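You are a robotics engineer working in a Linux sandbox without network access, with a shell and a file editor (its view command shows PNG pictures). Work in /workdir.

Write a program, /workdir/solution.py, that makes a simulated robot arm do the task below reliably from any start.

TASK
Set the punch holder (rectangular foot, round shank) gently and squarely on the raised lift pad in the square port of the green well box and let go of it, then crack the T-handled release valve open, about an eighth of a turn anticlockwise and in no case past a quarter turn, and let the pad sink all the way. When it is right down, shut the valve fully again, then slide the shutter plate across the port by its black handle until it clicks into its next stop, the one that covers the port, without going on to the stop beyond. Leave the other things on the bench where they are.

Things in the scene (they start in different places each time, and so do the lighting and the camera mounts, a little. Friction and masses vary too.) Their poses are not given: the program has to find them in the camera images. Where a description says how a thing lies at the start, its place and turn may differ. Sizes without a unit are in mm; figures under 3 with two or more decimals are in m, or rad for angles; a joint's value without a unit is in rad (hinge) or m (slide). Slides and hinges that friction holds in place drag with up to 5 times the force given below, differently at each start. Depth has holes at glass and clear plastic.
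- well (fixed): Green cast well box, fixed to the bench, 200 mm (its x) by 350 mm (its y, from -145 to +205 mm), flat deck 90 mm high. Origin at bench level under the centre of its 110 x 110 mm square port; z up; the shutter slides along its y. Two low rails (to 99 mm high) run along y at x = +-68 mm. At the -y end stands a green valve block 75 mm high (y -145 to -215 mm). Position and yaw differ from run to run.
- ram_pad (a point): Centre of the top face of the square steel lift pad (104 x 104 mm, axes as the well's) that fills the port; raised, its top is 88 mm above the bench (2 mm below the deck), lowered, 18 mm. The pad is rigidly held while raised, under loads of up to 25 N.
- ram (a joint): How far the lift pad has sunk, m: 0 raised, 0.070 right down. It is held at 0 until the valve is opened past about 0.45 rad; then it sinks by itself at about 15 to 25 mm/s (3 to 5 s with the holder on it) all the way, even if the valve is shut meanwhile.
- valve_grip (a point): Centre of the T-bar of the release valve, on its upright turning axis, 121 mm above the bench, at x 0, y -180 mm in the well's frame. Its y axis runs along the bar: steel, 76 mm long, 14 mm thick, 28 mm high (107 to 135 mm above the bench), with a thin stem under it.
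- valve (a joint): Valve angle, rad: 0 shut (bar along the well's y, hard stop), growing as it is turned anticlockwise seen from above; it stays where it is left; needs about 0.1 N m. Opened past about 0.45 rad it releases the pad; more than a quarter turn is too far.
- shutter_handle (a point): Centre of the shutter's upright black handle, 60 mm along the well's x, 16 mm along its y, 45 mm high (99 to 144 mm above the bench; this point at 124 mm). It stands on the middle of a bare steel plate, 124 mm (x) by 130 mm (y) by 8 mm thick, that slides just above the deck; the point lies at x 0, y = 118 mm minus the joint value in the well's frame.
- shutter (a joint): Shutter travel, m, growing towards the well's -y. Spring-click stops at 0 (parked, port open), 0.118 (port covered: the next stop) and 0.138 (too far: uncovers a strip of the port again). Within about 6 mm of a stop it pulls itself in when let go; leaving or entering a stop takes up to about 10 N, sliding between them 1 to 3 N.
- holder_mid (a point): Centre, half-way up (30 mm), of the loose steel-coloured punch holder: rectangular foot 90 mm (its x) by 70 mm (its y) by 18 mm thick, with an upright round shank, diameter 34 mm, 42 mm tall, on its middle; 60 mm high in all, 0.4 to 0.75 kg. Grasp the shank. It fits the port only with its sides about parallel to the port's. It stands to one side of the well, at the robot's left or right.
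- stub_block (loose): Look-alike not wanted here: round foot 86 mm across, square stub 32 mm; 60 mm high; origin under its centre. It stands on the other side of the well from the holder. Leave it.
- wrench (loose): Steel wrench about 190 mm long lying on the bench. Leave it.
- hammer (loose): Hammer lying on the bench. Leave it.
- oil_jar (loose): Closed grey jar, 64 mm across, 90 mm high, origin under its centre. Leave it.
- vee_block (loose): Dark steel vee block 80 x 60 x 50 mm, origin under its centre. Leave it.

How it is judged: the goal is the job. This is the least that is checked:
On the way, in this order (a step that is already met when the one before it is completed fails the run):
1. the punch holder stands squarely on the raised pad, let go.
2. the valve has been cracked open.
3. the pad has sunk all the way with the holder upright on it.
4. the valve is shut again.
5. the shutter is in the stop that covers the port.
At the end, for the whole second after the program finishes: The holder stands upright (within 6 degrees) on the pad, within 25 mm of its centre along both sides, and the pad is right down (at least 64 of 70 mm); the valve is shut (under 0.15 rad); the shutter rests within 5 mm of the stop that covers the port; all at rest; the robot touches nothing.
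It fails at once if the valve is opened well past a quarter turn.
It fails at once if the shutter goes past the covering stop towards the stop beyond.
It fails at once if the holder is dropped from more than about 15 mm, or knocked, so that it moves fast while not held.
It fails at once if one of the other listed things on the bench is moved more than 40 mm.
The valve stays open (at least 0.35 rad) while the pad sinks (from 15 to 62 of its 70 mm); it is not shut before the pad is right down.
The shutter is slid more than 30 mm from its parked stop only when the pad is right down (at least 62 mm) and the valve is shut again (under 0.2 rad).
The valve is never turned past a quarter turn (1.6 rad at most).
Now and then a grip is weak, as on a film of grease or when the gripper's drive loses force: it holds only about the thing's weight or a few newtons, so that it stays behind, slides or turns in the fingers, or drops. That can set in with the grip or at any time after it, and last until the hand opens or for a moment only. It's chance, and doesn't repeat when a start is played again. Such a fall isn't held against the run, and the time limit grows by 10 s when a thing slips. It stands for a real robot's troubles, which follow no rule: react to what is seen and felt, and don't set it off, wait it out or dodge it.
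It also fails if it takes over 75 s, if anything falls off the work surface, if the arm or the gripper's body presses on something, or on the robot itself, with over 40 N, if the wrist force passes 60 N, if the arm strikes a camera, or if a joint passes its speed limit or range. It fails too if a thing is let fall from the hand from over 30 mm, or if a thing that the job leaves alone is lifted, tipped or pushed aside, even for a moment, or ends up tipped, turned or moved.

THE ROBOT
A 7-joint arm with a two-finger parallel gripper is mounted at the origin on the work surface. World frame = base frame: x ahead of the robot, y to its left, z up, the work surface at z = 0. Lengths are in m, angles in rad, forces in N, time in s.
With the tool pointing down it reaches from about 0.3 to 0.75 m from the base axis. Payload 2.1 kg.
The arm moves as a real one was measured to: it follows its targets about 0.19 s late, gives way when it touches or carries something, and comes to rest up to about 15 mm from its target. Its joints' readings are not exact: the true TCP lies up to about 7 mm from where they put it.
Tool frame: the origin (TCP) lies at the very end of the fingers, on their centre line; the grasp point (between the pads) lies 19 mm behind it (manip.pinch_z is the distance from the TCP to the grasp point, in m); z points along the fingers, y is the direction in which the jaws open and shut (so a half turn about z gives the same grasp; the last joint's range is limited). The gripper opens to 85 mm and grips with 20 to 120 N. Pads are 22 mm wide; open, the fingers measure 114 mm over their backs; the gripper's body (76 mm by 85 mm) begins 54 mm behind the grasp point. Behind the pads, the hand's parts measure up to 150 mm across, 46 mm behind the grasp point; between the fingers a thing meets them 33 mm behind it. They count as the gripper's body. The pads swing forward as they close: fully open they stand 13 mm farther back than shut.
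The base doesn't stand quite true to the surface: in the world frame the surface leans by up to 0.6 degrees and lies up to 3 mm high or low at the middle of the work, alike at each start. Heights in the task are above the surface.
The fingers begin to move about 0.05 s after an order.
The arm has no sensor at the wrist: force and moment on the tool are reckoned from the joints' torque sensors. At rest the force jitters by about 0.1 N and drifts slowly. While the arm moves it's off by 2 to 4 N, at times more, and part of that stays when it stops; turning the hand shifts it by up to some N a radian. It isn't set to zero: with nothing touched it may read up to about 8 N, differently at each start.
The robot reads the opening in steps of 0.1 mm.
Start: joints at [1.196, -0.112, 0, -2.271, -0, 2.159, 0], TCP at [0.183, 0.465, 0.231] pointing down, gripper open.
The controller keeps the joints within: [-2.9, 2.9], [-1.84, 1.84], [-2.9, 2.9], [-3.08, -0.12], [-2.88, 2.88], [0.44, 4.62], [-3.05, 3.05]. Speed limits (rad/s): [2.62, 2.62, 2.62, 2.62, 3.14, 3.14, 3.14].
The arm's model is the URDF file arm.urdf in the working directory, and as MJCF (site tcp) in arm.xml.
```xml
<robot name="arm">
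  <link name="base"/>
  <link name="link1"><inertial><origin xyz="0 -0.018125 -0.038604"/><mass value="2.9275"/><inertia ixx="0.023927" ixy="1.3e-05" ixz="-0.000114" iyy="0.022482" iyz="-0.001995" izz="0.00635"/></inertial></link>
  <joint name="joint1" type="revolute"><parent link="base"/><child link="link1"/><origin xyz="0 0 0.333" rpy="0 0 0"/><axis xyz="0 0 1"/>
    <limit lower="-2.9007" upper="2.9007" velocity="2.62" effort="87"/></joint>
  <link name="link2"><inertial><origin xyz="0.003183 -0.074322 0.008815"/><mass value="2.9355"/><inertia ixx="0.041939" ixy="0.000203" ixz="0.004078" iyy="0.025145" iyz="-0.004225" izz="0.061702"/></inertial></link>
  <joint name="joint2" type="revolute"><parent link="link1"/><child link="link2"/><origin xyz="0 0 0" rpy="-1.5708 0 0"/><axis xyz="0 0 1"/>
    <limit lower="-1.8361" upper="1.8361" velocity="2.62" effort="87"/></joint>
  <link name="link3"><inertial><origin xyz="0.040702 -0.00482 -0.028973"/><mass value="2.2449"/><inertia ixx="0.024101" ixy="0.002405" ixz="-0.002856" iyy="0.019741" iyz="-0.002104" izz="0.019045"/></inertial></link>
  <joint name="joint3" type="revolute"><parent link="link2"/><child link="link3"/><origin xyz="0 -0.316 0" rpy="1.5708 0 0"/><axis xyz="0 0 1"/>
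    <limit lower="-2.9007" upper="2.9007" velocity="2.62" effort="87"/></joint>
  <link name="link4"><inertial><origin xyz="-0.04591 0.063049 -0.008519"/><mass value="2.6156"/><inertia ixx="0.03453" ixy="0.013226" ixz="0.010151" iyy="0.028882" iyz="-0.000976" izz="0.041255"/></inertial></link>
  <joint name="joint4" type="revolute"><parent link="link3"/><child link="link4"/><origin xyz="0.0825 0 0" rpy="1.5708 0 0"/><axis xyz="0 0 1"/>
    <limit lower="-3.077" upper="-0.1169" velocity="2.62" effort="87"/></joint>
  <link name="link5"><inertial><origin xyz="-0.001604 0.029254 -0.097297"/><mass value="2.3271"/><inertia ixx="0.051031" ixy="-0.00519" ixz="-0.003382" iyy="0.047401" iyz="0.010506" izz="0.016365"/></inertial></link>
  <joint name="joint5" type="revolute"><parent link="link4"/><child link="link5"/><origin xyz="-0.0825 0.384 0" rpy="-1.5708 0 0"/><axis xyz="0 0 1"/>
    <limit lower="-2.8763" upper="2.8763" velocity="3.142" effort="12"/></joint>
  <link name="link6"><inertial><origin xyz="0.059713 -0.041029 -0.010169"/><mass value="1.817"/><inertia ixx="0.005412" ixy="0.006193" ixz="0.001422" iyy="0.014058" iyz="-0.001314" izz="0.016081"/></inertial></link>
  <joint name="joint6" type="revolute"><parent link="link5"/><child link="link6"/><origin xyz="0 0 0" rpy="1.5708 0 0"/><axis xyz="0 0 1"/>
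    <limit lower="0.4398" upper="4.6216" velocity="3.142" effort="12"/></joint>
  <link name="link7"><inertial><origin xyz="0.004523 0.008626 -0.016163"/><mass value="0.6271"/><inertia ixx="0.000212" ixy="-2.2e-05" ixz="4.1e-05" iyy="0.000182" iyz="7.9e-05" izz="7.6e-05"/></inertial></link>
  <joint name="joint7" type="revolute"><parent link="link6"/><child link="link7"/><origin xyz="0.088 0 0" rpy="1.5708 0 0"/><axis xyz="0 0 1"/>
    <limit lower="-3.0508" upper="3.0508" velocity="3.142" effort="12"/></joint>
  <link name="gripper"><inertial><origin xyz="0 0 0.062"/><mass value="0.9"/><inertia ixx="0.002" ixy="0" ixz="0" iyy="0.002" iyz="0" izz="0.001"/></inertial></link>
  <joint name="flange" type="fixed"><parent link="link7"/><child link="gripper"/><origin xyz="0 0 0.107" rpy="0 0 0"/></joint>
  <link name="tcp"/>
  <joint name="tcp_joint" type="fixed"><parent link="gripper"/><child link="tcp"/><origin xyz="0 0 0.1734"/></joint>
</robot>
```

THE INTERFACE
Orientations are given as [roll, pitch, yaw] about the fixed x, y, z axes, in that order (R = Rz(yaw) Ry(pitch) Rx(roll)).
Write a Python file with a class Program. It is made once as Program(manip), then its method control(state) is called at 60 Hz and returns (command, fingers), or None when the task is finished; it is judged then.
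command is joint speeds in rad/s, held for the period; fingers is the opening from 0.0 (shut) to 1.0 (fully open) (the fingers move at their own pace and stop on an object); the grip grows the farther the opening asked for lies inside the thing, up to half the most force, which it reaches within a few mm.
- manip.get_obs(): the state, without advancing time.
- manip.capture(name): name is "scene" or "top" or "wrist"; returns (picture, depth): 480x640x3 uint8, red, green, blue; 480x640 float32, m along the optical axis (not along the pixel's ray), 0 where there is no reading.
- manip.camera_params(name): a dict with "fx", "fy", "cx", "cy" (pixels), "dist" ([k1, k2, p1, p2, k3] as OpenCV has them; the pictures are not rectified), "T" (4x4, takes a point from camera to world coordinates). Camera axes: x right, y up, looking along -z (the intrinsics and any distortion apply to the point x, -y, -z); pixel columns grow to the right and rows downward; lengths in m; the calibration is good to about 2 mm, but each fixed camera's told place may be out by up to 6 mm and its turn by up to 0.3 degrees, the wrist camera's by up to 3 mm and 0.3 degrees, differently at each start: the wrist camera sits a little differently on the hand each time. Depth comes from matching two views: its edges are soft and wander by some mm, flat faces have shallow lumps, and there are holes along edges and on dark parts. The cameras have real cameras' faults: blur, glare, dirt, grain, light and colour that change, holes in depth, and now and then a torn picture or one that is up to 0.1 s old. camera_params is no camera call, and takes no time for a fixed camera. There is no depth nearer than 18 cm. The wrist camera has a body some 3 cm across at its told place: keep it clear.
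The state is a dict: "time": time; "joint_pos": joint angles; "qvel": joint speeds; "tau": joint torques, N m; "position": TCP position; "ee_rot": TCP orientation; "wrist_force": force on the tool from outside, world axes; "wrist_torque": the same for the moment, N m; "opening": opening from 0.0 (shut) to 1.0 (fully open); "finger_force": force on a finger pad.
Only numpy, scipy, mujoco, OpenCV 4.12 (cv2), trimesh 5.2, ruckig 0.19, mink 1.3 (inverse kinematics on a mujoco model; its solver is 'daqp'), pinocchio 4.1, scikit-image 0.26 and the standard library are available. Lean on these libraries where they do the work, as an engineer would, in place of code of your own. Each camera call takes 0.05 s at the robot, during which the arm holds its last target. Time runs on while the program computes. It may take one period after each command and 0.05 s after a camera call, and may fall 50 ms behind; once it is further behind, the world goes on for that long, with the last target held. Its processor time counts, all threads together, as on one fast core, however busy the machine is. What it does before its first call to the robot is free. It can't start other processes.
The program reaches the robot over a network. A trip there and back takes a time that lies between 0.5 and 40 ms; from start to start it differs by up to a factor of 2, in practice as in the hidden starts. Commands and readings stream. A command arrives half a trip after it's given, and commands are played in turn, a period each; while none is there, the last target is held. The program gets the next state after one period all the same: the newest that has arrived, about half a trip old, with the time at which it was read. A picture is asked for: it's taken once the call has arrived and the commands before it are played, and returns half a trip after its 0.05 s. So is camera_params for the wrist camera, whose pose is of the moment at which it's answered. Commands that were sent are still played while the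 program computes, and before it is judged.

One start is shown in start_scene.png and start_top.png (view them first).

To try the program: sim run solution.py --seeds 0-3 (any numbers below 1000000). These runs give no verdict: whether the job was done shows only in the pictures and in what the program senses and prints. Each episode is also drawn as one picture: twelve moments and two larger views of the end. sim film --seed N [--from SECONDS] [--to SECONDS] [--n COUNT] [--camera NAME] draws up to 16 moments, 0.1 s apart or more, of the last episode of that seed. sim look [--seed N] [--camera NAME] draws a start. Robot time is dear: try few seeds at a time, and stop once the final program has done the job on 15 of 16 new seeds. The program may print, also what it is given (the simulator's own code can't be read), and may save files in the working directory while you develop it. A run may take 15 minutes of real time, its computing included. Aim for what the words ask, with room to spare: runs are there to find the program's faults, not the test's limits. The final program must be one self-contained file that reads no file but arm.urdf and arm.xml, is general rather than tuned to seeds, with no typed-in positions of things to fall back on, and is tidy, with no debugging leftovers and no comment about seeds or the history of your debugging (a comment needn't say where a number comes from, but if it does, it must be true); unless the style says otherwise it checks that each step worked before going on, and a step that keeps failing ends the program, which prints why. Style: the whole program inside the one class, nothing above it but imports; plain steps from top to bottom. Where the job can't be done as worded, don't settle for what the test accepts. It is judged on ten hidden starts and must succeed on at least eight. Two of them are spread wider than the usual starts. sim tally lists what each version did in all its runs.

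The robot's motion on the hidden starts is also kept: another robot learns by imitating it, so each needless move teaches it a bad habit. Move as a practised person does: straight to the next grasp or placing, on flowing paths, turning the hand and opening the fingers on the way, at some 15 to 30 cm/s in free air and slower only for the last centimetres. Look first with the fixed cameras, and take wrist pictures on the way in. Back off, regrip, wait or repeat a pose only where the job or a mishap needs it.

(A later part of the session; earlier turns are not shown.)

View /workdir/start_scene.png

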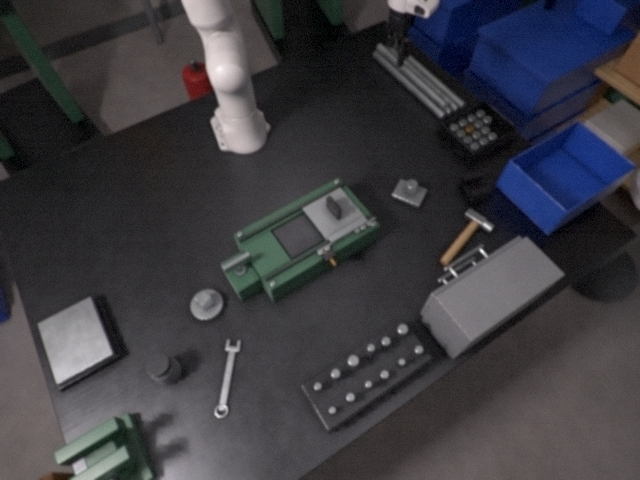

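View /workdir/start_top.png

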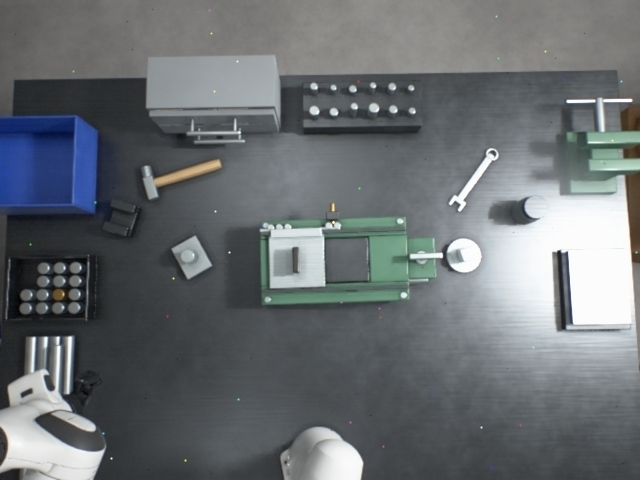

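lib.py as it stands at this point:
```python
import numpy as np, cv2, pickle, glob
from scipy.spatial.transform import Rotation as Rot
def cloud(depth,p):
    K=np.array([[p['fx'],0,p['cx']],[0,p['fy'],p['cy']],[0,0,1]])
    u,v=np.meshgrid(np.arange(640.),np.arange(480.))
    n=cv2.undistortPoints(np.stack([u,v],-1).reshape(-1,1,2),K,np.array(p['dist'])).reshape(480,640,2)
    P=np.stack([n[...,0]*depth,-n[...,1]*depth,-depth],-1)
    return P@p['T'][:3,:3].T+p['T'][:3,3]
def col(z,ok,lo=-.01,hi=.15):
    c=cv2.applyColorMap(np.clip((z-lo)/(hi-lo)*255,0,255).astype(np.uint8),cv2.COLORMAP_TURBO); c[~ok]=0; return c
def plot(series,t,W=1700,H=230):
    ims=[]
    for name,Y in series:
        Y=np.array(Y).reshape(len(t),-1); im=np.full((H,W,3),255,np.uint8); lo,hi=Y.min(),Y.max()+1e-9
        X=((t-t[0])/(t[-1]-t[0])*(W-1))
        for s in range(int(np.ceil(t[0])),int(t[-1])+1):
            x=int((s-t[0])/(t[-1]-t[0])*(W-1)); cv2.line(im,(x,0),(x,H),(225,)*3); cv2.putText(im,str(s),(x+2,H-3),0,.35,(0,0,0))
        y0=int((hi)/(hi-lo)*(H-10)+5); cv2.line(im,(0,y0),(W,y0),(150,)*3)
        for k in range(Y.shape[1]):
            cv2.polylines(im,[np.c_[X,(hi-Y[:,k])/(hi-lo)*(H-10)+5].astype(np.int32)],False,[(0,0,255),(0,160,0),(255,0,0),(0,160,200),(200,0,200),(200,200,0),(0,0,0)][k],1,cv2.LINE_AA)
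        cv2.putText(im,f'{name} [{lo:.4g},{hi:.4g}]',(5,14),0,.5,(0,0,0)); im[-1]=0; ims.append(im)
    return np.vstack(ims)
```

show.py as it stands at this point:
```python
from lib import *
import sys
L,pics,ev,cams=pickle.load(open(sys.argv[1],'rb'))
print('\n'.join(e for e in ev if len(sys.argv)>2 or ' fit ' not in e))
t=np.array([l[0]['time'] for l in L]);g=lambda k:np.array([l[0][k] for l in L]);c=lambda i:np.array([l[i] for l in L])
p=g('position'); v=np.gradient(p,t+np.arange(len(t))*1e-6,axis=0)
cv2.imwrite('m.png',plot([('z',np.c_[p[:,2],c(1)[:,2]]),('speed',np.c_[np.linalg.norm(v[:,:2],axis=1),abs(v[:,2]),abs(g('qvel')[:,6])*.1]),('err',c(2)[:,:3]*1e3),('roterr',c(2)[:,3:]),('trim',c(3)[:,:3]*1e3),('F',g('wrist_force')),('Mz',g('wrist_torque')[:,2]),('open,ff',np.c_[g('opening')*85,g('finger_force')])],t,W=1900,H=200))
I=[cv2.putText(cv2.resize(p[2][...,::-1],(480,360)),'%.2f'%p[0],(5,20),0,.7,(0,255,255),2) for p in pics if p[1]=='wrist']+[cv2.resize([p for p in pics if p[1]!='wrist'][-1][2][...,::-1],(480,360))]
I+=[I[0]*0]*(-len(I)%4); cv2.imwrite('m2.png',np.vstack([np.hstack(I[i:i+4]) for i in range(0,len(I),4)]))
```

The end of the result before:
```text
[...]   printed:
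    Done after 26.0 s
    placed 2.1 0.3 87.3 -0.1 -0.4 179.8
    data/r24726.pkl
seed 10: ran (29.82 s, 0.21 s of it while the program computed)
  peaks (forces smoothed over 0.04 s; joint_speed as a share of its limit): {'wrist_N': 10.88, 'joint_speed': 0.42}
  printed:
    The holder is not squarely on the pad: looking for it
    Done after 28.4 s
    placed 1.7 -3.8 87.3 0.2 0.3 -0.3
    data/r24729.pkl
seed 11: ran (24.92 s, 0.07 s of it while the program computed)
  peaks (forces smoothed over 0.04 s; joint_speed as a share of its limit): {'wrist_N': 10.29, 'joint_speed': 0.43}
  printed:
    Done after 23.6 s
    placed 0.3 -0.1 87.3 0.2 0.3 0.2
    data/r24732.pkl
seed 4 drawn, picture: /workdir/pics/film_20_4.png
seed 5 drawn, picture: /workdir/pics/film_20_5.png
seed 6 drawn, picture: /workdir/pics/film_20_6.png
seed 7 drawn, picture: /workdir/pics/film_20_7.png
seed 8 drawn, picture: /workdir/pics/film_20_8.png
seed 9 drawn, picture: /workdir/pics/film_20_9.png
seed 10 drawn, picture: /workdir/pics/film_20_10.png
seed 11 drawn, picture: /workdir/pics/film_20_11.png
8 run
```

```bash
cd /workdir; cat > sm.py <<'E'
from lib import *
import sys
for f in sys.argv[1:]:
    L,pics,ev,cams=pickle.load(open(f,'rb')); t=np.array([l[0]['time'] for l in L]); g=lambda k:np.array([l[0][k] for l in L])
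    e=[x for x in ev if 'slide_shutter' in x]; ov=None
    if e:
        a,b=map(float,e[0].split()[0].split('-')); p=g('position')[(t>=a)&(t<b+.15)]; ov=np.linalg.norm(p[:,:2]-p[0,:2],axis=1).max()*1e3
    w=np.array([l[4] for l in L]); hold=(w==0)&(np.roll(w,6)==0)
    print(f,'slide max',ov and round(ov,1),'min ff',g('finger_force')[hold].min().round(1),'sink',[x.split()[2][2:] for x in ev if 'measure_sinking' in x][::2],'match',[x.split()[8] for x in ev if ' fit ' in x and not 13<float(x.split('-')[0])<20][:14])
E
python sm.py data/r18*.pkl data/r24*.pkl; python show.py data/r18009.pkl a | head -22; cp m.png m3.png; python show.py data/r24729.pkl a | head -40
```

View /workdir/m.png

View /workdir/m2.png

```text
data/r18004.pkl slide max 119.8 min ff 58.4 sink ['014', '020', '028', '034', '042', '048', '054', '062', '070', '070'] match ['0.959', '1.000', '0.884', '0.467', '1.000', '0.999', '0.953', '0.988', '0.861', '0.994', '0.827', '0.965']
data/r18008.pkl slide max 119.7 min ff 58.5 sink ['012', '020', '026', '032', '040', '046', '052', '058', '064', '070', '072'] match ['0.980', '1.000', '0.902', '0.454', '1.000', '0.997', '0.964', '0.986', '0.860', '0.997', '0.943', '0.966']
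data/r18009.pkl slide max 119.4 min ff 59.9 sink ['016', '022', '030', '040', '046', '054', '062', '070', '070'] match ['0.966', '0.997', '0.894', '0.420', '0.998', '1.000', '0.940', '0.983', '0.840', '0.987', '0.938', '0.960']
data/r18010.pkl slide max 119.8 min ff 59.3 sink ['014', '022', '028', '038', '046', '052', '058', '068', '070', '070'] match ['0.992', '1.000', '0.898', '0.427', '1.000', '0.995', '0.948', '0.985', '0.855', '0.990', '0.945', '0.968']
data/r24670.pkl slide max 119.3 min ff 59.1 sink ['012', '018', '024', '032', '038', '044', '052', '058', '062', '070', '072'] match ['0.986', '0.992', '0.912', '0.522', '1.000', '1.000', '0.948', '0.992', '0.866', '0.989', '0.752', '0.967']
data/r24726.pkl slide max 119.6 min ff 58.6 sink ['012', '020', '028', '034', '042', '048', '056', '062', '070', '068'] match ['0.991', '1.000', '0.834', '0.459', '1.000', '1.000', '0.942', '0.990', '0.855', '0.991', '0.955', '0.970']
data/r24729.pkl slide max 120.0 min ff 0.0 sink ['012', '018', '026', '032', '038', '044', '050', '056', '064', '068', '072'] match ['0.990', '1.000', '0.900', '0.532', '1.000', '1.000', '0.994', '0.653', '0.284', '0.999', '0.990', '1.000', '1.000', '0.943']
data/r24732.pkl slide max 119.4 min ff 55.2 sink ['012', '018', '024', '030', '038', '042', '048', '056', '064', '070', '070'] match ['0.980', '1.000', '0.877', '0.464', '1.000', '0.994', '0.944', '0.983', '0.852', '0.969', '0.815', '0.965']
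0.01-0.14 fit 500.0 82.1 1.6 -0.7 0.3 3.5 0.966 | [183.  465.1 230.   68.5] op 85.0
0.14-0.17 fit 558.9 -318.2 6.1 0.6 -0.1 29.7 0.997 | [183.  465.1 230.   68.5] op 85.0
0.17-0.21 fit 519.1 361.6 -3.2 -1.4 0.8 26.1 0.894 | [182.9 465.  230.   68.5] op 85.0
0.21-0.24 fit 490.5 208.0 91.4 -0.7 -1.7 19.8 0.420 | [182.9 464.9 229.8  68.5] op 85.0
0.01-0.24 survey 558.9 -318.2 6.1 0.6 -0.1 29.7 | [182.9 464.9 229.8  68.5] op 85.0
3.83-3.92 fit 562.6 -323.4 8.4 -1.6 0.4 27.5 0.998 | [ 557.7 -318.8  170.5   29.8] op 64.0
3.83-3.92 measure 562.6 -323.4 8.4 -1.6 0.4 27.5 | [ 557.7 -318.8  170.5   29.8] op 64.0
4.06-4.15 fit 562.2 -322.5 9.1 -1.4 0.6 27.4 1.000 | [ 560.1 -321.4  150.6   29.7] op 64.0
4.06-4.15 measure 562.2 -322.5 9.1 -1.4 0.6 27.4 | [ 560.1 -321.4  150.6   29.7] op 64.0
4.15-5.82 grip True | [ 562.2 -321.3   35.3   27.4] op 32.4
0.24-5.82 pick_holder -0.4 0.0 26.2 178.7 -0.5 0.1 | [ 562.2 -321.3   35.3   27.4] op 32.4
8.45-8.55 fit 511.0 82.5 4.5 -0.9 -0.9 2.4 0.940 | [503.1  79.  179.7   3.5] op 32.4
8.45-8.55 measure 511.0 82.5 4.5 -0.9 -0.9 2.4 | [503.1  79.  179.7   3.5] op 32.4
5.82-10.12 place_holder True | [511.1  84.3 119.3   2.5] op 32.4
10.12-10.25 let_go None | [511.6  84.4 117.5   2.5] op 41.9
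10.77-10.86 fit 512.9 84.1 92.2 -0.7 -0.5 2.3 0.983 | [512.4  84.4 177.1   2.2] op 64.0
10.86-10.89 fit 510.5 83.0 4.9 -0.9 -0.9 2.5 0.840 | [512.   84.1 182.2   1.9] op 64.0
10.77-10.89 seated True | [512.   84.1 182.2   1.9] op 64.0
12.28-12.38 fit 513.9 79.4 0.1 -1.3 -0.5 2.5 0.987 | [516.7 -95.1 183.5 -87.6] op 46.0
12.28-12.38 measure 513.9 79.4 1.5 -1.3 -0.5 2.5 | [516.7 -95.1 183.5 -87.6] op 46.0
12.38-13.64 grip True | [519.  -98.4 113.3 -87.4] op 13.0
10.89-13.64 grip_valve None | [519.  -98.4 113.3 -87.4] op 13.0
0.07-0.17 fit 558.0 -105.1 0.8 -0.3 -0.2 -8.5 0.990 | [183.  465.1 230.   68.5] op 85.0
0.17-0.27 fit 404.1 339.0 -2.0 1.1 1.2 17.7 1.000 | [182.9 464.9 229.8  68.5] op 85.0
0.27-0.30 fit 494.3 -393.7 2.5 0.9 -1.6 157.3 0.900 | [182.8 464.7 229.6  68.5] op 85.0
0.30-0.33 fit 693.8 465.8 -3.8 -0.0 3.7 37.3 0.532 | [182.8 464.6 229.4  68.5] op 85.0
0.07-0.33 survey 404.1 339.0 -2.0 1.1 1.2 17.7 | [182.8 464.6 229.4  68.5] op 85.0
1.75-1.83 fit 410.7 338.1 -1.1 -0.8 -0.3 18.1 1.000 | [404.3 340.3 168.3  18.2] op 64.0
1.75-1.83 measure 410.7 338.1 -1.1 -0.8 -0.3 18.1 | [404.3 340.3 168.3  18.2] op 64.0
1.92-2.01 fit 410.6 338.1 -1.3 -0.9 -0.5 18.5 1.000 | [404.9 339.  148.8  17.8] op 64.0
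1.92-2.01 measure 410.6 338.1 -1.3 -0.9 -0.5 18.5 | [404.9 339.  148.8  17.8] op 64.0
2.01-3.77 grip True | [410.2 339.6  25.9  18.6] op 32.5
0.33-3.77 pick_holder -0.2 0.0 27.1 179.1 0.3 0.1 | [410.2 339.6  25.9  18.6] op 32.5
3.77-4.36 place_holder False | [411.7 339.7  68.4  18.5] op 25.9
4.36-4.58 let_go None | [421.6 325.6 113.4  16.2] op 41.1
5.17-5.26 fit 412.7 336.4 -2.0 -1.2 -0.4 18.4 0.994 | [434.8 269.2 134.3  16. ] op 64.0
5.26-5.29 fit 498.3 568.0 -20.6 -1.0 0.0 61.6 0.653 | [435.  269.1 134.4  16. ] op 64.0
5.29-5.33 fit 516.0 491.5 -27.8 -3.0 -29.8 163.2 0.284 | [435.1 269.1 134.4  16. ] op 64.0
4.58-5.33 find_holder_again 412.7 336.4 -2.0 -1.2 -0.4 18.4 | [435.1 269.1 134.4  16. ] op 64.0
5.33-5.42 fit 412.8 336.4 -1.9 -1.3 -0.4 18.2 0.999 | [435.1 269.  134.4  16. ] op 64.0
5.42-5.45 fit 562.4 -108.1 7.4 -1.1 -1.1 -8.4 0.990 | [435.2 269.  134.4  16. ] op 64.0
5.33-5.45 seated False | [435.2 269.  134.4  16. ] op 64.0
6.55-6.63 fit 412.7 336.7 -1.3 -0.7 -0.7 17.9 1.000 | [413.3 334.7 177.4  18.3] op 64.0
6.55-6.63 measure 412.7 336.7 -1.3 -0.7 -0.7 17.9 | [413.3 334.7 177.4  18.3] op 64.0
6.75-6.83 fit 412.1 337.0 -1.4 -0.8 -0.5 17.9 1.000 | [413.  336.7 156.1  18.3] op 64.0
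6.75-6.83 measure 412.1 337.0 -1.4 -0.8 -0.5 17.9 | [413.  336.7 156.1  18.3] op 64.0
6.83-8.67 grip True | [411.8 338.1  25.7  17.9] op 32.5
5.45-8.67 pick_holder -0.1 0.0 27.0 179.1 0.3 0.0 | [411.8 338.1  25.7  17.9] op 32.5
11.48-11.57 fit 565.7 -114.4 -2.9 -1.2 -1.0 -9.2 0.943 | [ 564.3 -105.8  170.7   -8.4] op 32.5
11.48-11.57 measure 565.7 -114.4 -1.5 -1.2 -1.0 -9.2 | [ 564.3 -105.8  170.7   -8.4] op 32.5
8.67-12.96 place_holder True | [ 565.3 -112.6  118.3   -9. ] op 32.5
12.96-13.07 let_go None | [ 565.5 -112.6  117.    -9. ] op 40.8
13.61-13.69 fit 564.5 -115.4 90.3 -1.0 -0.5 -9.4 0.986 | [ 566.2 -113.7  174.2   -9.9] op 64.0
13.69-13.72 fit 564.4 -113.3 2.9 -1.2 -0.8 -9.1 0.847 | [ 565.6 -114.6  178.6  -10.3] op 64.0
13.61-13.72 seated True | [ 565.6 -114.6  178.6  -10.3] op 64.0
15.09-15.18 fit 562.0 -113.8 0.3 -1.5 -0.5 -8.9 0.992 | [ 535.3 -288.5  177.5  -99. ] op 46.0
15.09-15.18 measure 562.0 -113.8 0.3 -1.5 -0.5 -8.9 | [ 535.3 -288.5  177.5  -99. ] op 46.0
15.18-16.38 grip True | [ 535.5 -288.8  113.2  -98.8] op 13.0
13.72-16.38 grip_valve None | [ 535.5 -288.8  113.2  -98.8] op 13.0
16.38-17.70 turn_valve None | [ 536.3 -288.5  113.2  -54.6] op 13.0
17.70-17.78 fit 560.6 -101.5 2.5 -0.5 -0.5 -8.0 0.869 | [ 536.3 -288.5  113.2  -54.5] op 13.0
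17.70-17.78 measure_sinking 0.012 | [ 536.3 -288.5  113.2  -54.5] op 13.0
```

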